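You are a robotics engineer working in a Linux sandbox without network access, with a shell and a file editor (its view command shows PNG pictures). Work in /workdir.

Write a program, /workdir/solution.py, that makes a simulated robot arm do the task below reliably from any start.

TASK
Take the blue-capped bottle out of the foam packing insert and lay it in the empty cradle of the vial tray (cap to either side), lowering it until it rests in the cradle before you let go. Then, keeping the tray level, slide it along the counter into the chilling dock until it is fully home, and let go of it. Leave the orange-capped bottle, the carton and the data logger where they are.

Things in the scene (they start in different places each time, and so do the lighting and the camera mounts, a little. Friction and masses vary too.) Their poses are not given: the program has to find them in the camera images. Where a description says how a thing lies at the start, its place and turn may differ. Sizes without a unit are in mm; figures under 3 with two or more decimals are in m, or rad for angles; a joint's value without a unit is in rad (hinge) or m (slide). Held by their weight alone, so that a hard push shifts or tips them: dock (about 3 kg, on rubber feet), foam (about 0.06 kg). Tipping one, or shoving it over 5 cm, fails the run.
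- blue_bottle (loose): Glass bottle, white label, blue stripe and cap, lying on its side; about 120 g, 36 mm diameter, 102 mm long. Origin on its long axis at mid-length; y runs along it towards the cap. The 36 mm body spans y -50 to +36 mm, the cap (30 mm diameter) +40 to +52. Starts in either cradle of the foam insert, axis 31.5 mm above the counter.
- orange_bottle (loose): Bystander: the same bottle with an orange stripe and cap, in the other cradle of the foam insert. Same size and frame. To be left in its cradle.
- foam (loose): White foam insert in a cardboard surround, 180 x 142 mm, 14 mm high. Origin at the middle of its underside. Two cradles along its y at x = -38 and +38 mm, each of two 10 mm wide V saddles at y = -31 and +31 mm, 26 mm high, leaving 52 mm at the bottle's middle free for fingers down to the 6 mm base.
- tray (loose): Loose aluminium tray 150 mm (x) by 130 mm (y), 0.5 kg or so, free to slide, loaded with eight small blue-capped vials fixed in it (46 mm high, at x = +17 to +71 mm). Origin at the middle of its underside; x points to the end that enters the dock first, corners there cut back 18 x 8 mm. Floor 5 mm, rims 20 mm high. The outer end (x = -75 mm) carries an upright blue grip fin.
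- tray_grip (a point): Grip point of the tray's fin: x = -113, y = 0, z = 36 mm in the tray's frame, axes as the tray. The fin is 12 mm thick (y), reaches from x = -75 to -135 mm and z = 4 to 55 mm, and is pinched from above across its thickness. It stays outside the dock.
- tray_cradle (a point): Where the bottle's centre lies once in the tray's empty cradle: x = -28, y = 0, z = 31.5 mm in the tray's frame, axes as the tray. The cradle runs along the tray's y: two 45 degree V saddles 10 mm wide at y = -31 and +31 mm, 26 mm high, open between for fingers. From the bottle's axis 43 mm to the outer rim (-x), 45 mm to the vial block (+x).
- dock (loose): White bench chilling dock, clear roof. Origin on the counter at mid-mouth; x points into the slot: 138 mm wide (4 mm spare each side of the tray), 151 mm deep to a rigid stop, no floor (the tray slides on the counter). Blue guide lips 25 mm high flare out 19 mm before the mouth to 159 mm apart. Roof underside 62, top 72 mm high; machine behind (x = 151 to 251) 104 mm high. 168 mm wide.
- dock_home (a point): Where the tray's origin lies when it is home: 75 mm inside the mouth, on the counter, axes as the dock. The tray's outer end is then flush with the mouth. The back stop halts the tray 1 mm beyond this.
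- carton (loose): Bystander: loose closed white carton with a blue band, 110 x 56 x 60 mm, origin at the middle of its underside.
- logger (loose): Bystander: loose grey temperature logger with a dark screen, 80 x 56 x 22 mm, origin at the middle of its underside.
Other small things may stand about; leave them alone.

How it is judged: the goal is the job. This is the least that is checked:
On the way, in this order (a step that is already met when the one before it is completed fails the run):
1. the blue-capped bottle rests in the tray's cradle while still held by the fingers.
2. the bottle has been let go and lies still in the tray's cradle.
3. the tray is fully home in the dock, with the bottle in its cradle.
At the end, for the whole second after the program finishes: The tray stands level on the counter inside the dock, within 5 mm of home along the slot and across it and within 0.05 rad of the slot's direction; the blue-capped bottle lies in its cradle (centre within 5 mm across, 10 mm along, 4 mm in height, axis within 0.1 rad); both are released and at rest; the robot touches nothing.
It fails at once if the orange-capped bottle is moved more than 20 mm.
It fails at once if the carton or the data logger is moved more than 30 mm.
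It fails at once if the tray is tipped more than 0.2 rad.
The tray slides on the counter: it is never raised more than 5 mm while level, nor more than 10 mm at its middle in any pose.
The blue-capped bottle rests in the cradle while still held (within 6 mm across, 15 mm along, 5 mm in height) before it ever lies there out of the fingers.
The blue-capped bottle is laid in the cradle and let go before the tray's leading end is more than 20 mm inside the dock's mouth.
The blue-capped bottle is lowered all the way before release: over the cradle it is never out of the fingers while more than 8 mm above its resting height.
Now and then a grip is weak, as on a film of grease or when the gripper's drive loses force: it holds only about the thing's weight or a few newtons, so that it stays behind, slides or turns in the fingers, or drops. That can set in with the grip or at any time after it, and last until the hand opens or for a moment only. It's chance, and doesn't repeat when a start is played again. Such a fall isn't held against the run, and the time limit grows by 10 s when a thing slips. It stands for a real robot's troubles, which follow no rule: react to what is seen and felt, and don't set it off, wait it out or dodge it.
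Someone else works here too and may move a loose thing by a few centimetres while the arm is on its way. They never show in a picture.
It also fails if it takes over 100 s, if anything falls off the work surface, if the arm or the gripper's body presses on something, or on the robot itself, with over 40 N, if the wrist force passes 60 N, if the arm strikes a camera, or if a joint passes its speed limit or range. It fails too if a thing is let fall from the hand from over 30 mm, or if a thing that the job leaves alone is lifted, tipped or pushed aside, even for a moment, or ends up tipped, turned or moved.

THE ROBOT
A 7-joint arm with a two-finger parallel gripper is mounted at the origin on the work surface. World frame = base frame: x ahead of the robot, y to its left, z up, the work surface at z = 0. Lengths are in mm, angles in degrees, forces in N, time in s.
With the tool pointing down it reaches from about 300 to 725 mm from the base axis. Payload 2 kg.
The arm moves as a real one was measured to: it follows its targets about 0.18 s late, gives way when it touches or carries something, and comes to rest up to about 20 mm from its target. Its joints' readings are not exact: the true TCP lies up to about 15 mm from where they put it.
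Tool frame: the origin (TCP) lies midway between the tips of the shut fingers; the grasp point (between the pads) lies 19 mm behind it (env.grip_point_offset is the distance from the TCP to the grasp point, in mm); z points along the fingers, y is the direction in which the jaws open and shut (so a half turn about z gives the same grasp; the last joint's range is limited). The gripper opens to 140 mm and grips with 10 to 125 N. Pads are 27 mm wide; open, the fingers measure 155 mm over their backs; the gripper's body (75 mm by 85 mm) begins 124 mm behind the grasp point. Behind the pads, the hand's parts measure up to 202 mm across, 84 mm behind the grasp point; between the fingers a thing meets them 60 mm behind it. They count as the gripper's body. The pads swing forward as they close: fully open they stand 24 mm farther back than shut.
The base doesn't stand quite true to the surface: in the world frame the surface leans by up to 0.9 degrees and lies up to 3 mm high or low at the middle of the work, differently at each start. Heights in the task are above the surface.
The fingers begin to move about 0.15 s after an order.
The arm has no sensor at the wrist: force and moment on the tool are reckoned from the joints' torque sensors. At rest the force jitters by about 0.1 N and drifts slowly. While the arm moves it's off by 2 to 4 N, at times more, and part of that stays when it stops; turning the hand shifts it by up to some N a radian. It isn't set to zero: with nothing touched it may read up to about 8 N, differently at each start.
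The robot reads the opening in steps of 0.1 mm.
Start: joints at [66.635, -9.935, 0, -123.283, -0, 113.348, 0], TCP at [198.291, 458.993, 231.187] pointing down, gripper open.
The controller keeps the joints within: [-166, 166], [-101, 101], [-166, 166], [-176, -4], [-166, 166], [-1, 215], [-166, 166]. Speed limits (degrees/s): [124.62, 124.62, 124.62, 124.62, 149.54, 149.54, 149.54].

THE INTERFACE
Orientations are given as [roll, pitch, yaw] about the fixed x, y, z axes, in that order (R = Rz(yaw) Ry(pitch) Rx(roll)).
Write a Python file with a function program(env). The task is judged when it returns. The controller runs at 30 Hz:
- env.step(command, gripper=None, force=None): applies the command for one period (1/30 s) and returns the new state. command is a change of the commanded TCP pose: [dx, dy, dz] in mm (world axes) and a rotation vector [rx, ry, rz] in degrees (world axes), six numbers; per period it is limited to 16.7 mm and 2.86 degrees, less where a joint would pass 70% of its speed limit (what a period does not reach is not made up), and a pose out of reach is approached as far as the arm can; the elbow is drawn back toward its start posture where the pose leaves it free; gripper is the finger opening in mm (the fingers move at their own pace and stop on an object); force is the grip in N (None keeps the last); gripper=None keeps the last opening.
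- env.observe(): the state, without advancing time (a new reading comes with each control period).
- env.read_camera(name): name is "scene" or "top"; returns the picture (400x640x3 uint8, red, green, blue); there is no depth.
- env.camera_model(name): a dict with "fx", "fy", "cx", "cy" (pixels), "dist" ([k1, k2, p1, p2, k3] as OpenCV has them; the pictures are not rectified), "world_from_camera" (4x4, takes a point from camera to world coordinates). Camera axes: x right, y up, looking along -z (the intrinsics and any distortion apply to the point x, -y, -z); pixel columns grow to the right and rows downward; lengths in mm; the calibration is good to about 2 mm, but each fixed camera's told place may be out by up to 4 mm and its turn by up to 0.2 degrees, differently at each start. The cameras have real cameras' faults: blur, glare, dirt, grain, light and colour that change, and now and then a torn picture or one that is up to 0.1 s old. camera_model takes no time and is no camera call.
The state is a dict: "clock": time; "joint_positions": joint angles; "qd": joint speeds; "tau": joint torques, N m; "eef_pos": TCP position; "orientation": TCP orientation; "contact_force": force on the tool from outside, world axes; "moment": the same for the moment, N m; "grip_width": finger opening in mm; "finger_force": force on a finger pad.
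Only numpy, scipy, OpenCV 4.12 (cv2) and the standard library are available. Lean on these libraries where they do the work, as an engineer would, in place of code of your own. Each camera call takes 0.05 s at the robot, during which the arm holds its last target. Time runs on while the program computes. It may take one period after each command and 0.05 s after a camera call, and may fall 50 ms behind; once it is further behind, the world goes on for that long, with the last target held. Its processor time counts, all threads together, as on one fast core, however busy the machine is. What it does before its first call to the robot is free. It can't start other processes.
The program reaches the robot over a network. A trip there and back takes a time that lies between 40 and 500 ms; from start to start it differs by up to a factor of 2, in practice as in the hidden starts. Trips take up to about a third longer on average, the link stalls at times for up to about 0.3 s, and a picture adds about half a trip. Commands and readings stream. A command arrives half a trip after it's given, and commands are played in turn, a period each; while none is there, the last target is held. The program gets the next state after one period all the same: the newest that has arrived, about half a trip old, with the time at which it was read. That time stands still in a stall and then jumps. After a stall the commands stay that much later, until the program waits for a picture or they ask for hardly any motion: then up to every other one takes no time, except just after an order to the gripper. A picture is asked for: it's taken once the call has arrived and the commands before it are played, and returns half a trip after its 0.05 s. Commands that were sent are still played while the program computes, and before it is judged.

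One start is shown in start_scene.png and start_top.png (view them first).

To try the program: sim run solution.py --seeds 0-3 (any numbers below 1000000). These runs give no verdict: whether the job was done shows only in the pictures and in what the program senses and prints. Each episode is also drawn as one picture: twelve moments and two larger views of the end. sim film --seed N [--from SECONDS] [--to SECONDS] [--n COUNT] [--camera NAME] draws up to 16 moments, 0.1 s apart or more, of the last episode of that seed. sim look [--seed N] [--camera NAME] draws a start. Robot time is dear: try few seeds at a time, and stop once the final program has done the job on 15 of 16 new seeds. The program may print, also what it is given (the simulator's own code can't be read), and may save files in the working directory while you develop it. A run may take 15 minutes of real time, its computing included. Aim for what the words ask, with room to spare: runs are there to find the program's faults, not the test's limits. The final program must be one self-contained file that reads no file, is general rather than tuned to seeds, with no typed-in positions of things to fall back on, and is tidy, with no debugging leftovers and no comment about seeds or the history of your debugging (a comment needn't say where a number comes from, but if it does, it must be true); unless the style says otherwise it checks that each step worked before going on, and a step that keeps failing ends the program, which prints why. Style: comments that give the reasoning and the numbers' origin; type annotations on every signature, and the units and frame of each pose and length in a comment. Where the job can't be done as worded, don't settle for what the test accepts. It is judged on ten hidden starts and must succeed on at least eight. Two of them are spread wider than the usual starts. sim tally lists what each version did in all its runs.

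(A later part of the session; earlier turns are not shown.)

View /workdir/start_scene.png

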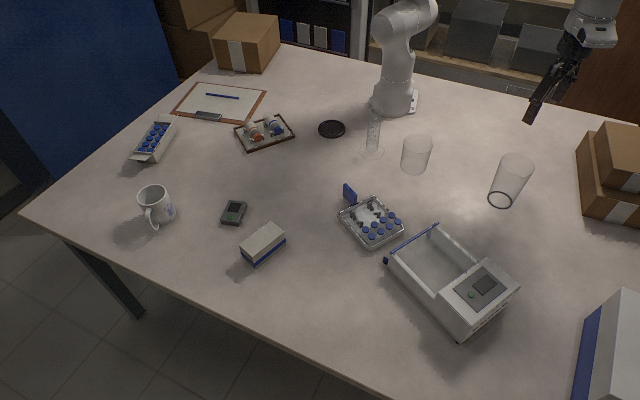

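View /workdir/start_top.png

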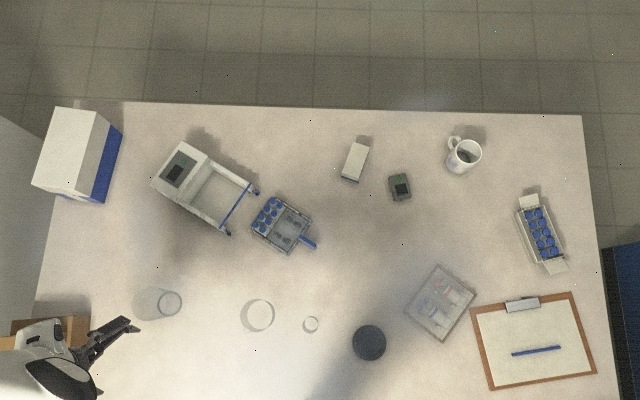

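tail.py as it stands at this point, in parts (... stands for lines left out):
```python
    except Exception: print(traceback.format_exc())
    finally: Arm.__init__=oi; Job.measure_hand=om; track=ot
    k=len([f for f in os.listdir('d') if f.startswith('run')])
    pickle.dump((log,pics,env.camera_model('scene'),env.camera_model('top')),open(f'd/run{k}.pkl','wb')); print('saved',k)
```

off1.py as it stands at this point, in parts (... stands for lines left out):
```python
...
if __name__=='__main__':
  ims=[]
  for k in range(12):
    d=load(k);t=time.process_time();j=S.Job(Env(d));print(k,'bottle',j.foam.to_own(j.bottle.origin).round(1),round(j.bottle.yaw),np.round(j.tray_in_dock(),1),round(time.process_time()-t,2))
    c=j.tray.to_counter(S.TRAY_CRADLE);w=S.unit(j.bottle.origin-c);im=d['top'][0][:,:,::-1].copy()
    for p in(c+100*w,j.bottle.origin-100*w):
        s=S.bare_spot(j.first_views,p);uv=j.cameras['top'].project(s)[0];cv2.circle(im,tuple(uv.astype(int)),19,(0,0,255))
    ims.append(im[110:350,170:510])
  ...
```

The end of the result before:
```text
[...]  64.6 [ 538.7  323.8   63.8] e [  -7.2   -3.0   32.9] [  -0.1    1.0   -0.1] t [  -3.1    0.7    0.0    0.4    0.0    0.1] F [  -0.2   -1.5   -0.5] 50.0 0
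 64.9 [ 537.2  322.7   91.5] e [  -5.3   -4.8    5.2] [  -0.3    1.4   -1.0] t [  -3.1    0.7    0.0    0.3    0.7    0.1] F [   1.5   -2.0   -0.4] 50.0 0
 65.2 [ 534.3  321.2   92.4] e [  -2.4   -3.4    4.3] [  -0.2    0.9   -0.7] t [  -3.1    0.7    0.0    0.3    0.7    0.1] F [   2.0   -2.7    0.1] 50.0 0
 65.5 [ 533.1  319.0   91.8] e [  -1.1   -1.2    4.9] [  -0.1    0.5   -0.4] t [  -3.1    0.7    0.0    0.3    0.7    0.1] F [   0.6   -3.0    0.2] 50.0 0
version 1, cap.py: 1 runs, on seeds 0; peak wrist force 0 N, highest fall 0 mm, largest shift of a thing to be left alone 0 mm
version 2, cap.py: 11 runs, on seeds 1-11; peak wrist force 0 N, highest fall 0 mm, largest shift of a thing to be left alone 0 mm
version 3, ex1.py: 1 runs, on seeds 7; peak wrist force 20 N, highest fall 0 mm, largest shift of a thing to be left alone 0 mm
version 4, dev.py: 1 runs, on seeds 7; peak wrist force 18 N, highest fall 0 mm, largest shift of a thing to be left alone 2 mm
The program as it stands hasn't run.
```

```bash
cd /workdir; cat > p2.py <<'E'
s=open('solution.py').read()
def rep(a,b):
    global s
    assert s.count(a)==1,(s.count(a),a); s=s.replace(a,b)
rep('from scipy.linalg import block_diag\n','')
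rep('@dataclass(frozen=True)\nclass Model','@dataclass(frozen=True, eq=False)\nclass Model')
rep('''    def to_counter(self''','''    @property
    def level(self) -> Pose:
        return replace(self, roll=0.0)

    def to_counter(self''')
rep('Pose(Pose(self.origin, self.yaw).to_counter([x, y, z])','Pose(self.level.to_counter([x, y, z])')
rep('''            match = np.einsum("p,pxy->xy", weights, values) / np.sqrt(len(points) * (values.var(0) + 0.03 ** 2))
''','''            spread = np.einsum("pxy,pxy->xy", values, values) - values.sum(0) ** 2 / len(points)
            match = np.einsum("p,pxy->xy", weights, values) / np.sqrt(spread + len(points) * 0.03 ** 2)
''')
rep('''        grid = np.stack(np.meshgrid(xs, ys, [z], indexing="ij"), -1)
        pixels = self.project(grid).reshape(len(xs), len(ys), 2).astype(np.float32)
        return cv2.remap(image, pixels, None, cv2.INTER_LINEAR)
''','''        camera_from_cell = self.axes.T @ np.c_[[0, ys[1] - ys[0], 0], [xs[1] - xs[0], 0, 0],
                                               [xs[0], ys[0], z] - self.position]
        columns, rows = cv2.initUndistortRectifyMap(self.matrix, self.distortion, np.linalg.inv(camera_from_cell),
                                                    np.eye(3), (len(ys), len(xs)), cv2.CV_32F)
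        return cv2.remap(image, columns, rows, cv2.INTER_LINEAR)
''')
i=s.index('def bare_spot');j=s.index('class HandEye')
s=s[:i]+'''def bare_spot(pictures: Sequence[Picture], wish: Array) -> Array:
    """A point of the counter near wish (mm, counter frame) with no edge in sight around it."""
    xs, ys = (c + np.arange(-300, 301, GRID) for c in wish[:2])
    x, y = np.meshgrid(xs, ys, indexing="ij")
    distance, radius = np.hypot(x - wish[0], y - wish[1]), np.hypot(x, y)
    cost = np.where((distance < 210) & (radius > REACH[0] + 110) & (radius < REACH[1] - 75), distance, np.inf)
    for picture in pictures:
        grey = cv2.GaussianBlur(cv2.medianBlur(picture.maps["grey"], 3), (0, 0), 1.0)
        edges = picture.camera.plan_view(np.hypot(*np.gradient(grey)), xs, ys, 0.0)
        # 56 mm must be free; 84 mm is worth a detour, in case something is moved meanwhile.
        for clearance, weight in ((56, 4000), (84, 600)):
            disc = cv2.getStructuringElement(cv2.MORPH_ELLIPSE, (2 * int(clearance / GRID) + 1,) * 2)
            cost += weight * cv2.dilate(edges, disc)
    i, j = np.unravel_index(cost.argmin(), cost.shape)
    return np.array([xs[i], ys[j], 0.0])


'''+s[j:]
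i=s.index('def steering(')
s=s[:i]+open('new_tail.txt').read()
open('solution.py','w').write(s)
E
cat > new_tail.txt <<'E'
class Arm:
    """Moves the tool, pointing down, in the arm frame.

    Friction leaves the arm some 5 mm and 2 degrees off its target, so the error is integrated into
    a trim on the command; but only along axes whose goal has stood still for as long as the
    readings lag, since elsewhere the error is mere delay.
    """
    LAG = 0.5  # s: the arm's 0.18, a trip over the network, and a little for the tail
    TRIM_RATE = 1.8  # 1/s: below 1 / LAG, so that the loop stays damped
    TRIM_LIMIT = np.array([20, 20, 20, 3, 3, 5])  # mm and degrees

    def __init__(self, env: Any) -> None:
        self.env = env
        self.state = env.observe()
        self.goal = self.position  # TCP, mm
        self.yaw = float(self.state["orientation"][2])  # degrees, not wrapped: it follows joint 7
        self.trim = np.zeros(6)  # mm, and a rotation vector in degrees
        self.trimmed = np.ones(6)  # 0 for an axis that is left to yield to a contact
        self.sent = (self.position, self.rotation)
        self.goals: deque[Array] = deque(maxlen=round(self.LAG * RATE))  # x, y, z, yaw
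        self.trail: deque[Array] = deque([self.position] * 5, maxlen=5)  # the latest readings
        self.opening = self.width  # mm

    @property
    def position(self) -> Array:
        return np.array(self.state["eef_pos"], float)

    @property
    def rotation(self) -> Rotation:
        return Rotation.from_euler("xyz", self.state["orientation"], degrees=True)

    @property
    def force(self) -> Array:
        return np.array(self.state["contact_force"], float)

    @property
    def width(self) -> float:
        return float(self.state["grip_width"])

    @property
    def goal_rotation(self) -> Rotation:
        return Rotation.from_euler("xz", [180, self.yaw], degrees=True)

    @property
    def error(self) -> Array:
        """Goal less reading: mm, and a rotation vector in degrees."""
        return np.r_[self.goal - self.position, (self.goal_rotation * self.rotation.inv()).as_rotvec(degrees=True)]

    def steady_error(self) -> Array:
        """The error (mm, degrees) along the axes on which the goal has lately stood still."""
        travel = np.array(self.goals) - self.goals[-1]
        squares, axes = np.linalg.eigh(travel[:, :3].T @ travel[:, :3] / len(travel))
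        still = axes[:, squares < 0.7 ** 2]
        error = self.error
        return np.r_[still @ still.T @ error[:3], error[3:5], error[5] * (np.ptp(travel[:, 3]) < 0.6)]

    def tick(self, trim: bool = True) -> bool:
        """Run one period; True if it brought a new reading (a stalled link repeats its last)."""
        position = self.goal + self.trim[:3]
        rotation = Rotation.from_rotvec(self.trim[3:], degrees=True) * self.goal_rotation
        step = np.r_[position - self.sent[0], (rotation * self.sent[1].inv()).as_rotvec(degrees=True)]
        # Stay within the controller's limits per period, since it would drop the excess.
        step /= max(1.0, np.linalg.norm(step[:3]) / 14.0, np.linalg.norm(step[3:]) / 2.8)
        self.sent = (self.sent[0] + step[:3], Rotation.from_rotvec(step[3:], degrees=True) * self.sent[1])
        self.goals.append(np.r_[self.goal, self.yaw])
        clock = self.state["clock"]
        self.state = self.env.step(step, gripper=self.opening, force=GRIP)
        if self.state["clock"] <= clock:
            return False
        self.trail.append(self.position)
        if trim:
            change = self.TRIM_RATE / RATE * self.trimmed * np.clip(self.steady_error(), -6, 6)
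            self.trim = np.clip(self.trim + change, -self.TRIM_LIMIT, self.TRIM_LIMIT)
        return True

    def wait(self, seconds: float, trim: bool = True) -> None:
        for _ in range(round(seconds * RATE)):
            self.tick(trim)

    def rest(self) -> None:
        """Wait until the arm has caught up with its commands and stands still, as for a picture."""
        self.wait(0.3, trim=False)
        for _ in range(RATE):
            if np.linalg.norm(self.trail[-1] - self.trail[0]) < 1.0:
                return
            self.tick(trim=False)

    def settle(self, tolerance: Sequence[float], seconds: float) -> None:
        """Trim for at most seconds, until within tolerance: mm level, mm in height, degrees of yaw."""
        for _ in range(round(seconds * RATE)):
            error = self.error
            if np.all(np.abs([np.hypot(*error[:2]), error[2], error[5]]) < tolerance):
                return
            self.tick()

    def swing(self, goal: Array, yaw: float) -> None:
        """Travel to a goal (mm, degrees) on an arc about the base, clear of what stands close to it."""
        start, end = (np.array([np.hypot(*p[:2]), bearing(p), p[2], a])
                      for p, a in ((self.goal, self.yaw), (goal, yaw)))
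        _, sweep, _, turn = end - start
        distance = np.linalg.norm(goal - self.goal)
        # Mean speeds, in mm/s and degrees/s, whose peaks stay within the controller's limits;
        # the last is joint 7's.
        seconds = max(0.1, np.sqrt(distance / 150), distance / 230, abs(sweep) / 35, abs(turn) / 54,
                      abs(sweep - turn) / 64) if distance > 1 or abs(turn) > 0.5 else 0.1
        for share in eased(seconds if distance < 250 else max(distance / 230, abs(sweep) / 35, abs(turn) / 54, abs(sweep - turn) / 64)):
            radius, angle, z, self.yaw = start + share * (end - start)
            self.goal = np.array([radius * np.cos(np.radians(angle)), radius * np.sin(np.radians(angle)), z])
            self.tick()

    def line(self, goal: Array, speed: float, yaw: float | None = None, guard: float | None = None) -> bool:
        """Move straight to a goal (mm, degrees) at a mean speed (mm/s).

        With a guard, waits for the arm to arrive; it stops, and returns False, if the way is
        barred by more than that many newtons.
        """
        start, start_yaw, start_force = self.goal, self.yaw, self.force
        turn = 0.0 if yaw is None else yaw - start_yaw
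        way = unit(goal - start)
        shares = eased(max(0.2, np.linalg.norm(goal - start) / speed, abs(turn) / 15))
        for share in shares if guard is None else np.r_[shares, np.ones(10)]:
            self.goal, self.yaw = start + share * (goal - start), start_yaw + share * turn
            self.tick()
            if guard is not None and (start_force - self.force) @ way > guard:
                self.ease(way)
                return False
        return True

    def feel(self, way: Array, distance: float, speed: float, threshold: float, trim: bool = True) -> bool:
        """Creep along a unit vector for up to distance (mm) at speed (mm/s); True if something stops it.

        The force reading errs by 2 to 4 N in motion, so a rise by threshold (N) only counts once
        the tool has also all but stopped.
        """
        start_force = self.force
        for _ in range(round(distance / speed * RATE)):
            self.goal = self.goal + way * speed / RATE
            self.tick(trim)
            stopped = (self.trail[-1] - self.trail[-4]) @ way < 0.3 * speed * 3 / RATE
            if (start_force - self.force) @ way > (threshold if stopped else threshold + 8):
                return True
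        return False

    def ease(self, way: Array, press: float = 0.0) -> None:
        """Take back the command along a unit vector to press mm past the tool (about 1 N per mm)."""
        self.goal = self.goal - way * (self.error[:3] @ way)
        self.trim[:3] += way * (press - self.trim[:3] @ way)

    def relax(self) -> None:
        """Command the pose that the tool has, so that it does not spring aside when it lets go."""
        self.goal, self.yaw = self.position, self.yaw - self.error[5]
        self.trim, self.trimmed = np.r_[0.0, 0.0, 0.0, -self.error[3:]], np.ones(6)

    def set_fingers(self, opening: float) -> None:
        """Order an opening (mm) and wait until the fingers have reached it or stopped on something."""
        self.opening = opening
        start = self.width
        widths: deque[float] = deque(maxlen=5)
        for period in range(int(2.5 * RATE)):
            if self.tick(trim=False):
                widths.append(self.width)
            under_way = abs(self.width - start) > 2 or period > RATE
            if abs(self.width - opening) < 0.5 or (under_way and len(widths) == 5 and np.ptp(widths) < 0.25):
                return

    def jaw_yaws(self, yaw: float, point: Array, spare: float = 20.0) -> list[float]:
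        """The yaws (degrees) for one grasp at a point that leave joint 7 some degrees spare, nearest first."""
        # With the tool down, joint 7 is the bearing less the yaw; its range is 166 degrees each way.
        options = [bearing(point) + wrap(yaw + half - bearing(point)) for half in (0, 180)]
        return sorted((y for y in options if abs(y - bearing(point)) < 166 - spare), key=lambda y: abs(y - self.yaw))


# --------------------------------------------------------------------------------------- job

def retry(step: Callable[[], bool], complaint: str, tries: int = TRIES) -> None:
    """Repeat a step until it reports success, or give up the job."""
    if not any(step() for _ in range(tries)):
        raise Failed(complaint)


class Job:
    """The steps of the task. Poses and points are in the counter frame, in mm and degrees."""

    def __init__(self, env: Any) -> None:
        self.env = env
        self.arm = Arm(env)
        self.hand_eye = HandEye()
        self.cameras = {name: Camera(env.camera_model(name)) for name in ("scene", "top")}
        self.parking = (self.arm.goal, self.arm.yaw)  # arm frame; both cameras see past the arm here
        self.at: dict[Model, Pose] = {}  # where each thing was last seen
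        self.in_hand = Pose(np.zeros(3), 0.0)  # the held thing, in a level frame at the TCP with the hand's yaw
        self.first_views: list[Picture] = []
        self.first_bottle = self.in_hand
        self.spot_views: list[Picture] = []

    def run(self) -> None:
        self.arm.opening = 0.0  # shut, for the two touches
        self.arm.tick()
        retry(self.find_things, "the tray, the dock, the foam and the bottle cannot all be seen")
        retry(self.touch_tray, "the tray's floor is not met where it should be")
        retry(self.touch_counter, "the counter is not met where it should be")
        retry(lambda: self.pick_bottle() and self.lay_bottle() and self.check_bottle(),
              "the bottle could not be brought into the tray's cradle", TRIES + 2)
        retry(self.dock_tray, "the tray will not go home")

    def say(self, text: str) -> None:
        print(f"{self.arm.state['clock']:5.1f} s  {text}")

    # ---- what is known

    def hand(self) -> Pose:
        """The tool frame."""
        position = self.arm.position
        return Pose(position + self.hand_eye.offset(position), self.arm.yaw - self.arm.error[5], 180.0)

    def holds(self, thickness: float) -> bool:
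        """Whether the fingers are shut on something about that thick (mm)."""
        return abs(self.arm.width - thickness) < 5

    def note_grip(self, thing: Pose) -> None:
        hand = self.hand().level
        self.in_hand = Pose(hand.to_own(thing.origin), wrap(thing.yaw - hand.yaw), thing.roll)

    def note_fresh_grip(self, thing: Pose) -> None:
        """As note_grip, for a thing seen before the jaws shut, centring it and turning it square."""
        self.note_grip(thing)
        self.in_hand = Pose(self.in_hand.origin * [1, 0, 1], 90.0 * round(self.in_hand.yaw / 90), thing.roll)

    def held(self) -> Pose:
        """Where the held thing is unless it has slipped."""
        return self.hand().level.moved(*self.in_hand.origin, self.in_hand.yaw, self.in_hand.roll)

    def hand_for(self, target: Pose) -> tuple[Array, float]:
        """The fingertips' place and the yaw that bring the held thing to a pose."""
        yaw = self.arm.yaw + wrap(target.yaw - self.in_hand.yaw - self.arm.yaw)
        return Pose(target.origin, yaw).to_counter(-self.in_hand.origin), yaw

    def cradles(self, model: Model) -> list[Pose]:
        return [self.at[model].moved(*place) for place in CRADLES[model]]

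    def tray_in_dock(self) -> tuple[float, float, float]:
        """The tray's x and y (mm) and yaw (degrees) in the dock's frame."""
        x, y, _ = self.at[DOCK].to_own(self.at[TRAY].origin)
        return x, y, wrap(self.at[TRAY].yaw - self.at[DOCK].yaw)

    def hand_outline(self) -> list[Solid]:
        return placed(fingers(self.arm.width, 2.0) + linkage(self.arm.width), self.hand())

    def dock_outline(self) -> list[Solid]:
        """The dock's blue parts, its machine and the wall on the scene camera's side."""
        side = np.sign(self.at[DOCK].to_own(self.cameras["scene"].position)[1])
        walls = [box((151, 251), (-84, 84), (0, 104)), box((0, 151), (side * 69, side * 84), (0, 68))]
        return placed([s for s in DOCK.solids if s.shade] + walls, self.at[DOCK])

    def tray_outline(self) -> list[Solid]:
        """The tray's blue parts."""
        return placed([s for s in TRAY.solids if s.shade], self.at[TRAY])

    def clutter(self, model: Model, pose: Pose) -> list[Solid]:
        """The parts of other things that hide a thing at a pose, or share its colour."""
        if model is DOCK:
            return self.tray_outline() + placed(BOTTLE_OUTLINE, self.cradles(TRAY)[0])
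        bottles = [s for place in CRADLES[model] for s in placed(BOTTLE_OUTLINE, pose.moved(*place))]
        return bottles + self.dock_outline() if model is TRAY and DOCK in self.at else bottles

    # ---- looking

    def look(self, name: str = "scene", frames: int = 1) -> Picture:
        """A picture; the median of three frames has less grain and is rid of a torn one."""
        rgb = np.median([self.env.read_camera(name) for _ in range(frames)], 0).astype(np.uint8)
        self.arm.state = self.env.observe()
        return Picture(self.cameras[name], rgb)

    def find_things(self) -> bool:
        views = self.first_views = self.spot_views = [self.look("scene", 3), self.look("top")]
        for model in (TRAY, DOCK, FOAM):
            # The dock's bar looks alike from both sides, but the tray's leading end points into the
            # slot. The foam is the same after half a turn.
            yaws = (np.arange(0, 360, 4) if model is TRAY else np.arange(0, 180, 4) if model is FOAM
                    else self.at[TRAY].yaw + np.arange(-88, 89, 4))
            rough = search_everywhere(views, model, yaws)
            pose, match = refine(views[0], model, rough, self.clutter(model, rough))
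            self.say(f"{model.name} at {pose.origin[:2].round()} mm, {pose.yaw:.1f} degrees, match {match:.2f}")
            if match < GOOD_MATCH:
                return False
            self.at[model] = pose
        bottle = seated_bottle(views[0], self.cradles(FOAM), [])
        if bottle is not None:
            self.at[BOTTLE] = self.first_bottle = bottle
        return bottle is not None

    def remeasure(self, picture: Picture, model: Model, hidden: Sequence[Solid] = ()) -> None:
        """Update where a thing stands, taking further pictures if the given one does not show it well."""
        hidden = [*hidden, *self.hand_outline()]
        last = replace(self.at[model], origin=self.at[model].origin * [1, 1, 0])
        for _ in range(TRIES):
            pose, match = track(picture, model, last, hidden + self.clutter(model, last))
            if np.linalg.norm(pose.origin - last.origin) > 5:  # what lies in it has moved with it
                pose, match = refine(picture, model, pose, hidden + self.clutter(model, pose))
            if match > GOOD_MATCH:
                self.at[model] = pose
                return
            picture = self.look(frames=3)
        raise Failed(f"the {model.name} is lost from sight")

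    def measure_hand(self, picture: Picture, spread: int) -> bool:
        """Find the fingertips, trying starts up to spread (mm) from where they should be; tell HandEye."""
        hand, width = self.hand(), self.arm.width
        ray = unit(hand.origin - picture.camera.position)
        sideways = unit(np.cross(ray, UP))
        across = np.array([sideways, np.cross(sideways, ray)])  # the two directions a picture measures

        def fitted(start: Array) -> tuple[Array, float]:
            def tool(p: Array) -> Pose:
                return replace(hand, origin=hand.origin + (start + p) @ across)

            shift, match = fit([picture], "dark", lambda p: placed(fingers(width), tool(p)), 2,
                               placed(linkage(width), tool(np.zeros(2))))
            return start + shift, match

        starts = product(range(-spread, spread + 1, 10), repeat=2)
        shift, _ = max((fitted(np.array(start, float)) for start in starts), key=lambda found: found[1])
        shift, match = fitted(shift)  # once more, with the linkage masked where it really is
        if match < 0.8 or np.linalg.norm(shift) > 2 * spread + 8:
            return False
        offset = hand.origin + shift @ across - self.arm.position
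        for direction in across:
            self.hand_eye.add(hand.origin, direction, offset @ direction, 0.8)
        return True

    def sight_hand(self, spread: int) -> Picture:
        """Measure the fingertips as measure_hand does, insisting; returns the picture."""
        for tried in range(TRIES):
            picture = self.look(frames=3 if tried else 1)
            if self.measure_hand(picture, 10 if tried else spread):
                return picture
            self.arm.line(self.arm.goal + 20 * UP, 60)  # for a different background
            self.arm.rest()
        raise Failed("the fingertips cannot be seen")

    def sight_bottle(self, picture: Picture) -> Pose | None:
        """The bottle, if it lies in a cradle of the thing it was last seen on, or where it was."""
        last, hidden = self.at[BOTTLE], self.hand_outline()
        for model in CRADLES:
            if np.linalg.norm(self.at[model].origin - last.origin) < 100:
                self.remeasure(picture, model)
                seated = seated_bottle(picture, self.cradles(model), hidden)
                if seated is not None:
                    return seated
        pose, match = refine(picture, BOTTLE, last, hidden)
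        return pose if match > GOOD_MATCH + 0.1 and np.linalg.norm(pose.origin - last.origin) < 8 else None

    def seek_bottle(self) -> None:
        """Move the arm aside and search both views for the bottle, wherever it has come to lie."""
        self.rise(HOVER)
        self.arm.swing(np.r_[self.arm.goal[:2], self.parking[0][2]], self.arm.yaw)
        self.arm.swing(self.parking[0], self.arm.jaw_yaws(self.arm.yaw, self.parking[0])[0])
        self.arm.rest()
        retry(self.find_loose_bottle, "the bottle cannot be found again")
        self.say(f"the bottle is at {self.at[BOTTLE].origin.round()} mm")

    def find_loose_bottle(self) -> bool:
        views = [self.look("scene", 3), self.look("top")]
        for model in CRADLES:
            self.remeasure(views[0], model)
        pose = seated_bottle(views[0], self.cradles(FOAM) + self.cradles(TRAY), [])
        if pose is None:
            for view, first in zip(views, self.first_views):  # blank all that is blue but is not the bottle
                old = cv2.dilate(first.maps["blue"], np.ones((3, 3)))
                old[first.covered(placed(BOTTLE_OUTLINE, self.first_bottle))] = 0
                view.maps["new blue"] = np.maximum(view.maps["blue"] - old, 0) * ~view.covered(self.tray_outline())
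            pose, match = max((self.triangulate(views, height) for height in (BOTTLE_RADIUS, 45.0)),
                              key=lambda found: found[1])
            if match < GOOD_MATCH:
                return False
        self.at[BOTTLE] = pose
        return True

    def triangulate(self, views: Sequence[Picture], height: float) -> tuple[Pose, float]:
        """The loose bottle's pose, searched for at about a height (mm), and its match."""
        loose = replace(BOTTLE, colour="new blue")
        pose, match = refine(views[0], loose, search_everywhere(views, loose, np.arange(0, 360, 10), height))
        for model, half_size in ((FOAM, (90, 71)), (TRAY, (75, 65))):
            beneath = self.at[model]
            if np.all(np.abs(beneath.to_own(pose.origin)[:2]) < np.add(half_size, 15)):
                # Height and tilt are unknown here and take both cameras. First shift the top one
                # to agree with the scene camera about the thing beneath.
                rough = search(views[1:], model, beneath.origin, (24, 24), np.array([beneath.yaw]))
                views[1].camera.position += beneath.origin - refine(views[1], model, rough)[0].origin
                shift, match = fit(views, loose.colour, lambda p: placed(loose.solids, pose.moved(*p)), 5)
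                return pose.moved(*shift), match
        return pose, match if height == BOTTLE_RADIUS else 0.0  # on the counter it can only lie flat

    # ---- moving

    def rise(self, height: float, speed: float = 110.0) -> None:
        """Go straight up, at speed (mm/s), until the fingertips are at a height (mm)."""
        goal = self.arm.goal
        self.arm.line(np.r_[goal[:2], max(goal[2], height - self.hand_eye.offset(goal)[2])], speed)

    def hover(self, point: Array, yaw: float) -> None:
        """Bring the fingertips to rest above a point."""
        if not REACH[0] - 20 < np.hypot(*point[:2]) < REACH[1] + 20:
            raise Failed(f"{point[:2].round()} mm is out of reach")
        goal = self.hand_eye.to_arm(np.r_[point[:2], HOVER])
        if self.arm.goal[2] > goal[2] + 70:  # from the parking place: stay high over the dock and the glassware
            self.arm.swing(np.r_[goal[:2], self.arm.goal[2]], yaw)
        self.arm.swing(goal, yaw)
        self.arm.rest()

    def descend(self, tips: Array, yaw: float, speed: float = 60.0) -> bool:
        """Line up above a place for the fingertips and go down to it; False if something is in the way."""
        goal = self.hand_eye.to_arm(tips)
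        self.arm.swing(np.r_[goal[:2], self.arm.goal[2]], yaw)
        self.arm.settle((3.5, np.inf, 2.0), 1.5)
        return self.arm.line(goal, speed, guard=10)

    def touch(self, point: Array, doubt: float) -> bool:
        """From just above a point of a level surface, feel for its height, known to within doubt (mm)."""
        arm = self.arm
        met = arm.feel(-UP, self.hand().origin[2] - point[2] + doubt + 25, 22, 4)
        met = met and abs(self.hand().origin[2] - point[2]) < doubt + 3
        if met:
            self.hand_eye.add(point, UP, point[2] - arm.position[2], 0.4)
        arm.ease(-UP)
        return met

    def let_go(self, opening: float) -> None:
        """Open the fingers to opening (mm) and lift them clear."""
        self.arm.relax()
        self.arm.set_fingers(opening)
        self.rise(HOVER, 90)

    # ---- calibrating the hand

    def touch_tray(self) -> bool:
        """Measure the hand in all three directions at the tray, whose floor is level and known to be bare."""
        floor = self.at[TRAY].to_counter(TRAY_FLOOR)
        # Shut, and turned as for the fin, the fingers have 18 mm to spare each side between the saddles.
        self.hover(floor, self.arm.jaw_yaws(self.at[TRAY].yaw, floor)[0])
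        self.remeasure(self.sight_hand(10), TRAY)
        floor = self.at[TRAY].to_counter(TRAY_FLOOR)
        doubt = 20.0  # mm: the readings' error, the counter's lean and the camera's error together
        met = self.descend(floor + doubt * UP, self.arm.yaw, 100) and self.touch(floor, doubt)
        self.rise(HOVER)
        return met

    def touch_counter(self) -> bool:
        """Measure the hand in all three directions on the bare counter beside the foam."""
        bottle = self.at[BOTTLE]
        spot = bare_spot(self.spot_views, bottle.origin + 100 * unit(self.at[TRAY].origin - bottle.origin))
        self.arm.swing(self.hand_eye.to_arm(spot + HOVER * UP), self.arm.jaw_yaws(bottle.yaw + 90, bottle.origin)[0])
        doubt = 15.0  # mm: a lean of 0.9 degrees and the readings' drift, over the way from the tray
        met = self.descend(spot + (doubt + 3) * UP, self.arm.yaw, 100)
        if met:
            self.arm.rest()
            self.sight_hand(0)
            met = self.touch(spot, doubt)
        self.rise(HOVER, 130)
        if met:
            self.say(f"the hand is {self.hand_eye.offset(self.at[TRAY].origin).round(1)} mm from its reading "
                     f"at the tray, {self.hand_eye.offset(spot).round(1)} mm by the foam")
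        else:
            self.spot_views = [self.look()]
        return met

    # ---- the bottle

    def pick_bottle(self) -> bool:
        """Grip the bottle about its middle and lift it; False if it is not firmly in the hand."""
        arm = self.arm
        arm.opening = BOTTLE_OPENING
        self.hover(self.at[BOTTLE].origin, arm.jaw_yaws(self.at[BOTTLE].yaw + 90, self.at[BOTTLE].origin)[0])
        arm.set_fingers(BOTTLE_OPENING)
        picture = self.look()
        self.measure_hand(picture, 0)
        bottle = self.sight_bottle(picture) or self.sight_bottle(self.look(frames=3))
        if bottle is None:
            self.say("the bottle is not where it was")
            self.seek_bottle()
            return False
        self.at[BOTTLE] = bottle
        # Tips 17.5 mm below the axis put it near the pads' middle and stay 8 mm above the foam's base.
        tips = np.r_[bottle.origin[:2], max(bottle.origin[2] - 17.5, 4.0)]
        for cradle in self.cradles(FOAM) + self.cradles(TRAY):
            if np.linalg.norm(cradle.origin - bottle.origin) < 15:  # meet it halfway, to clear the saddles
                tips[:2] = (cradle.origin[:2] + bottle.origin[:2]) / 2
        if self.descend(tips, arm.jaw_yaws(bottle.yaw + 90, tips, 6)[0]):
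            arm.settle((1.2, 2.5, 1.0), 1.5)  # what is left over, the jaws shove the foam by
        elif self.hand().origin[2] > bottle.origin[2] - 5:
            self.say("the fingers met something on the way down to the bottle")
            self.rise(HOVER)
            return False
        arm.set_fingers(0.0)
        self.note_fresh_grip(bottle)
        if self.holds(2 * BOTTLE_RADIUS) and arm.state["finger_force"] > GRIP / 3 and self.lift_bottle():
            return True
        self.say("no firm grip on the bottle: letting go")
        self.let_go(BOTTLE_OPENING)
        return False

    def lift_bottle(self) -> bool:
        """Lift the gripped bottle and see whether it came along; if it is slipping, put it back."""
        arm, gripped_at = self.arm, self.arm.goal
        self.rise(HOVER, 75)
        arm.rest()
        shift = cap_shift(self.look(), self.held(), self.hand_outline())
        if not self.holds(2 * BOTTLE_RADIUS):
            return False
        # A firm grip shows up to about 4 mm. The cap goes unseen if it is behind the hand.
        if shift is None or np.linalg.norm(shift) < 7:
            self.say(f"bottle lifted {shift}")
            return True
        if arm.line(gripped_at + 20 * UP, 70, guard=8):
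            arm.feel(-UP, 35, 20, 4)
        return False

    def lay_bottle(self) -> bool:
        """Carry the bottle to the tray, seat it and let go; False if it drops first."""
        arm, cradle = self.arm, self.cradles(TRAY)[0]
        # With the cap towards the scene camera, the hand does not hide how the bottle is seated.
        to_camera = bearing(self.cameras["scene"].position - cradle.origin)
        self.hover(cradle.origin, min(arm.jaw_yaws(cradle.yaw + 90, cradle.origin),
                                      key=lambda yaw: abs(wrap(yaw + self.in_hand.yaw + 90 - to_camera))))
        retry(lambda: not self.holds(2 * BOTTLE_RADIUS) or self.seat_bottle(), "the bottle will not seat in the tray")
        if self.holds(2 * BOTTLE_RADIUS):
            self.let_go(BOTTLE_OPENING - 2)
            return True
        self.say("the bottle has dropped")
        arm.opening = BOTTLE_OPENING if self.hand().origin[2] > HOVER - 20 else 0.0
        self.seek_bottle()
        return False

    def seat_bottle(self) -> bool:
        """From above the cradle, lower the bottle until it rests there; if it does not, lift it again."""
        arm = self.arm
        self.remeasure(self.look(), TRAY, placed(BOTTLE_OUTLINE, self.held()))
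        cradle = self.cradles(TRAY)[0]
        seat = replace(cradle, yaw=arm.jaw_yaws(cradle.yaw + 90, cradle.origin, 6)[0] + self.in_hand.yaw)
        tips, yaw = self.hand_for(seat)
        # Stop 8 mm short, then feel the rest without trimming, so that the V saddles centre the bottle.
        if self.descend(tips + 8 * UP, yaw, 50):
            arm.settle((2.0, np.inf, 1.5), 1.0)
            arm.feel(-UP, 35, 14, 4, trim=False)
        arm.ease(-UP, 7)
        arm.wait(0.3, trim=False)
        for loosened in (False, True):
            if not self.holds(2 * BOTTLE_RADIUS):
                return True  # it has gone, and lay_bottle deals with that
            shift = cap_shift(self.look(), seat, self.hand_outline())
            height = self.hand().origin[2] - tips[2]
            self.say(f"bottle down: hand {height:.1f} mm above its place, cap off by {shift} mm")
            # The hand stays high over a seated bottle that has slid down the pads; then the cap tells.
            along, up = (0.0, height) if shift is None else shift
            if abs(along) < 6 and (abs(up) < 3.5 or max(abs(height), abs(up) / 2) < 3):
                self.at[BOTTLE] = seat
                return True
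            if not loosened:  # pressed in a light grip, a bottle that has tilted comes level
                arm.opening = 2 * BOTTLE_RADIUS - 0.4
                arm.wait(0.6, trim=False)
                arm.feel(-UP, 25, 18, 2, trim=False)
                arm.ease(-UP, 7)
                arm.wait(0.3, trim=False)
        self.in_hand = self.in_hand.moved(0, np.clip(along, -15, 15))
        arm.ease(-UP)
        arm.set_fingers(0.0)
        self.rise(HOVER, 75)
        arm.rest()
        return False

    def check_bottle(self) -> bool:
        """Go on to the fin, and see from there that the bottle lies in the cradle."""
        picture = self.hover_at_fin()
        bottle = seated_bottle(picture, self.cradles(TRAY), self.hand_outline())
        if bottle is None:
            self.seek_bottle()
        else:
            self.at[BOTTLE] = bottle
        off = self.cradles(TRAY)[0].to_own(self.at[BOTTLE].origin)
        self.say(f"the bottle lies {off.round(1)} mm from the cradle's middle")
        seated = bool(np.all(np.abs(off) < (4, 8, 4)))
        if seated and bottle is None:
            self.hover_at_fin()
        return seated

    # ---- the tray

    def hover_at_fin(self) -> Picture:
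        """Bring the open fingers above the fin, and measure the hand, the tray and the dock."""
        self.arm.opening = FIN_OPENING
        grip = self.at[TRAY].to_counter(TRAY_GRIP)
        # Of the two yaws, the one that leaves joint 7 most room for turning the tray.
        self.hover(grip, min(self.arm.jaw_yaws(self.at[TRAY].yaw, grip), key=lambda yaw: abs(yaw - bearing(grip))))
        picture = self.look()
        self.measure_hand(picture, 0)
        self.remeasure(picture, TRAY)
        self.remeasure(picture, DOCK)
        return picture

    def slide_tray(self, x: float, y: float, yaw: float, speed: float) -> bool:
        """Slide the gripped tray to a pose in the dock's frame at speed (mm/s); False if it is blocked."""
        tips, hand_yaw = self.hand_for(self.at[DOCK].moved(x, y, yaw=yaw))
        # The tray's friction is about 3 N; the dock's feet hold several times that.
        free = self.arm.line(self.hand_eye.to_arm(tips), speed, hand_yaw, guard=13)
        self.at[TRAY] = self.held()
        return free

    def line_up_tray(self) -> bool:
        """Bring the gripped tray onto the slot's axis; False if it slips in the fingers or is blocked."""
        for tried in range(TRIES):
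            x, y, yaw = self.tray_in_dock()
            # Once well inside, the walls keep it in line. Outside, its cut corners and the lips
            # allow 18 mm each way, of which a third is used at most.
            if x > -45 or (tried and abs(y) < 5 and abs(y + 75 * np.radians(yaw)) < 6 and abs(yaw) < 3):
                return True
            # Turn it only where its corners clear the lips, which stand out 19 mm, by 6 mm.
            clear = -75 - 19 - 6 - 57 * abs(np.sin(np.radians(yaw)))
            if x > clear + 4 and not self.slide_tray(clear, y, yaw, 40):
                return False
            if not self.slide_tray(np.clip(x, -125, clear), 0, 0, 40):
                return False
            self.arm.settle((2.5, np.inf, 1.2), 0.8)
            self.at[TRAY] = expected = self.held()
            picture = self.look()
            self.remeasure(picture, TRAY)
            self.remeasure(picture, DOCK)
            self.say("lined up: %.1f, %.1f mm, %.1f degrees in the dock's frame" % self.tray_in_dock())
            slid = np.linalg.norm((self.at[TRAY].to_counter(TRAY_GRIP) - expected.to_counter(TRAY_GRIP))[:2])
            if slid > 7 or abs(wrap(self.at[TRAY].yaw - expected.yaw)) > 4:
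                return False
            self.note_grip(self.at[TRAY])
        return False

    def push_home(self) -> None:
        """Slide the lined-up tray in, creeping the last of the way until the back stop is felt."""
        way = self.at[DOCK].axes[:, 0]
        if self.tray_in_dock()[0] < -95:  # take out what error is left before it reaches the mouth
            tips, yaw = self.hand_for(self.at[DOCK].moved(self.tray_in_dock()[0] + 8, 0))
            self.arm.line(self.hand_eye.to_arm(tips), 40, yaw)
        if self.tray_in_dock()[0] > HOME_X - 8 or self.slide_tray(HOME_X - 4, 0, 0, 55):
            self.arm.feel(way, 28, 12, 5)
        self.arm.ease(way, 5)
        self.arm.wait(0.2, trim=False)
        self.at[TRAY] = self.held()

    def dock_tray(self) -> bool:
        """From above the fin: grip it, slide the tray in, let go and look; True if it is home."""
        arm = self.arm
        tips = self.at[TRAY].to_counter(TRAY_GRIP) - UP * self.env.grip_point_offset
        if self.descend(tips, arm.jaw_yaws(self.at[TRAY].yaw, tips, 6)[0], 70):
            arm.settle((3.0, 4.0, 1.5), 1.0)
            arm.set_fingers(0.0)
            self.note_grip(self.at[TRAY].moved(*TRAY_GRIP[:2]))
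            self.note_fresh_grip(self.at[TRAY].moved(*TRAY_GRIP[:2]))
            self.in_hand = self.in_hand.moved(-TRAY_GRIP[0], 0)
            self.at[TRAY] = self.held()
            # Lean on the tray with a few newtons instead of holding a height, so that it follows
            # the counter and is never lifted.
            arm.trimmed[2] = 0.0
            arm.ease(-UP, 6)
            if self.holds(FIN_THICKNESS) and arm.state["finger_force"] > GRIP / 3 and self.line_up_tray():
                self.push_home()
            else:
                self.say("the tray does not follow the hand: gripping it afresh")
        self.let_go(FIN_OPENING)
        picture = self.hover_at_fin()
        x, y, yaw = self.tray_in_dock()
        self.say(f"let go: the tray is {x - HOME_X:.1f} mm along, {y:.1f} mm across and {yaw:.1f} degrees from home")
        # The walls hold it to 4 mm across, better than the picture tells.
        home = x > HOME_X - 2.5 and abs(y) < 7 and abs(yaw) < 2.5
        if home and seated_bottle(picture, self.cradles(TRAY), self.hand_outline() + self.dock_outline()) is None:
            self.say("the bottle cannot be made out under the dock's roof")
        return home


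def program(env: Any) -> None:
    try:
        Job(env).run()
        print("done")
    except Failed as reason:
        print(f"stopped: {reason}")
E
python3 p2.py; cat > p3.py <<'E'
s=open('solution.py').read()
def rep(a,b):
    global s
    assert s.count(a)==1,(s.count(a),a); s=s.replace(a,b)
rep('''FOAM_CRADLES = ((-38.0, 0.0, 31.5), (38.0, 0.0, 31.5))
TRAY_CRADLE = (-28.0, 0.0, 31.5)
''','')
rep('''BOTTLE_OUTLINE = [cylinder(1, (0, 0), 21, (-52, 55))]
''','''BOTTLE_OUTLINE = [cylinder(1, (0, 0), 21, (-52, 55))]
# Where a seated bottle's middle lies, mm, own frame; its axis runs along y.
CRADLES = {FOAM: [(-38.0, 0.0, 31.5), (38.0, 0.0, 31.5)], TRAY: [(-28.0, 0.0, 31.5)]}
''')
rep('''HIGH = 220.0  # fingertip height, mm, counter frame, for crossing the dock and the glassware
''','')
rep('''                     "grey": (red + green + blue) / 3}
''','''                     "grey": (red + green + blue) / 3}

    def covered(self, solids: Sequence[Solid]) -> Array:
        """Which pixels the solids cover."""
        return self.camera.covered(solids, (0, 0), self.size)
''')
rep('picture.camera.covered(hidden, (0, 0), picture.size)','picture.covered(hidden)')
rep('def bare_spot(','''def seated_bottle(picture: Picture, cradles: Sequence[Pose], hidden: Sequence[Solid]) -> Pose | None:
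    """The bottle's pose if it lies in one of the cradles, which fix all but its place along them."""
    def fitted(seat: Pose) -> tuple[Pose, float]:
        (along,), match = fit([picture], "blue", lambda p: placed(BOTTLE.solids, seat.moved(0, p[0])), 1, hidden)
        return seat.moved(0, along), match

    pose, match = max((fitted(cradle.moved(0, 0, yaw=half)) for cradle, half in product(cradles, (0, 180))),
                      key=lambda found: found[1])
    return pose if match > GOOD_MATCH + 0.1 else None


def cap_shift(picture: Picture, bottle: Pose, hidden: Sequence[Solid]) -> Array | None:
    """How far (mm) along and above its place in a pose the bottle's cap is seen; None if it is not."""
    def fitted(up: float) -> tuple[Array, float]:
        shift, match = fit([picture], "blue", lambda p: placed(BOTTLE.solids, bottle.moved(0, p[0], up + p[1])), 2,
                           hidden)
        return shift + [0, up], match

    shift, match = fitted(0.0)
    if match < GOOD_MATCH + 0.2:  # a tilt carries the cap out of one fit's range
        shift, match = max([(shift, match)] + [fitted(up) for up in (-28, -14, 14, 28)], key=lambda found: found[1])
    return shift.round(1) if match > GOOD_MATCH else None


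def bare_spot(''')
rep('class Arm:','''def eased(seconds: float) -> Array:
    """A move's share done at each period; it starts and ends at rest and peaks at 1.5 times its mean speed."""
    time = np.linspace(0, 1, round(seconds * RATE) + 1)[1:]
    return time * time * (3 - 2 * time)


class Arm:''')
i=s.index('        seconds = max(0.1, np.sqrt');j=s.index('            radius, angle, z, self.yaw')
s=s[:i]+'''        seconds = max(distance / 230, abs(sweep) / 35, abs(turn) / 54, abs(sweep - turn) / 64)
        for share in eased(max(seconds, 0.1, np.sqrt(distance / 250))):  # short moves: 1.5 m/s^2 at most
'''+s[j:]
rep('''            self.note_grip(self.at[TRAY].moved(*TRAY_GRIP[:2]))
''','')
open('solution.py','w').write(s)
E
python3 p3.py
cat > tail.py <<'E'


_program = program
def program(env):
    import pickle, os, traceback
    global track
    log=[];pics=[];box={}
    class P:
        grip_point_offset=env.grip_point_offset
        def observe(s): return env.observe()
        def camera_model(s,n): return env.camera_model(n)
        def read_camera(s,n):
            im=env.read_camera(n); j=box['j']; pics.append((n,im,env.observe(),{m.name:(p.origin,p.yaw) for m,p in j.at.items()})); return im
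        def step(s,c,gripper=None,force=None):
            j=box['j']; a=j.arm
            if 'fault' in globals(): gripper,force=fault(j,gripper,force)
            st=env.step(c,gripper=gripper,force=force)
            log.append((st,a.goal.copy(),a.yaw,a.trim.copy(),gripper,force)); return st
    class J(Job):
        def measure_hand(s,p,sp):
            h=s.hand().origin; r=super().measure_hand(p,sp); print(f"{s.arm.state['clock']:5.1f}      hand",r,h.round(),(s.hand().origin-h).round(1)); return r
    ot=track
    def tr(p,m,l,h):
        r=ot(p,m,l,h); print('           track',m.name,l.to_own(r[0].origin).round(1)[:2],round(r[0].yaw-l.yaw,1),round(r[1],2)); return r
    track=tr
    try:
        box['j']=J(P()); box['j'].run(); print('DONE')
    except Exception: print(traceback.format_exc()[-900:])
    finally: track=ot
    k=len([f for f in os.listdir('d') if f.startswith('run')])
    pickle.dump((log,pics,env.camera_model('scene'),env.camera_model('top')),open(f'd/run{k}.pkl','wb')); print('saved',k)
E
sed -i 's/j=S.Job(Env(d));print/j=S.Job(Env(d));j.find_things();j.foam,j.tray,j.bottle=[j.at[m] for m in(S.FOAM,S.TRAY,S.BOTTLE)];print/; s/S.TRAY_CRADLE/S.TRAY_FLOOR/; s/for p in(c+100\*w,j.bottle.origin-100\*w)/for p in(j.bottle.origin-100*w,)/' off1.py; OMP_NUM_THREADS=1 python3 off1.py | grep bottle
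```

View /workdir/z.png

```text
0 bottle [-38.    1.6  31.5] 337 [-119.5   25.7    6.6] 1.36
1 bottle [-38.   -0.   31.5] 26 [-129.5   -3.9   -4.2] 1.01
2 bottle [-38.   -0.3  31.5] 350 [-121.8   15.2  -15.8] 1.03
3 bottle [38.   1.4 31.5] 350 [-132.7   -5.9  -12.1] 1.03
4 bottle [-38.   -0.4  31.5] 16 [-124.    -7.   -11.1] 1.18
5 bottle [-38.    1.6  31.5] 336 [-134.5   -6.8  -15.5] 1.07
6 bottle [38.  -4.6 31.5] 34 [-115.5    6.5   -6.1] 1.21
7 bottle [38.   2.3 31.5] 343 [-129.1   20.3    9.9] 1.13
8 bottle [38.   6.6 31.5] 335 [-118.9   -6.8   -4.8] 1.22
9 bottle [-38.   -0.1  31.5] 323 [-122.4   23.8   12.9] 1.08
10 bottle [38.   0.8 31.5] 328 [-125.3  -22.2   10.1] 1.04
11 bottle [-38.   -3.5  31.5] 1 [-131.2   24.   -12.6] 1.15
```

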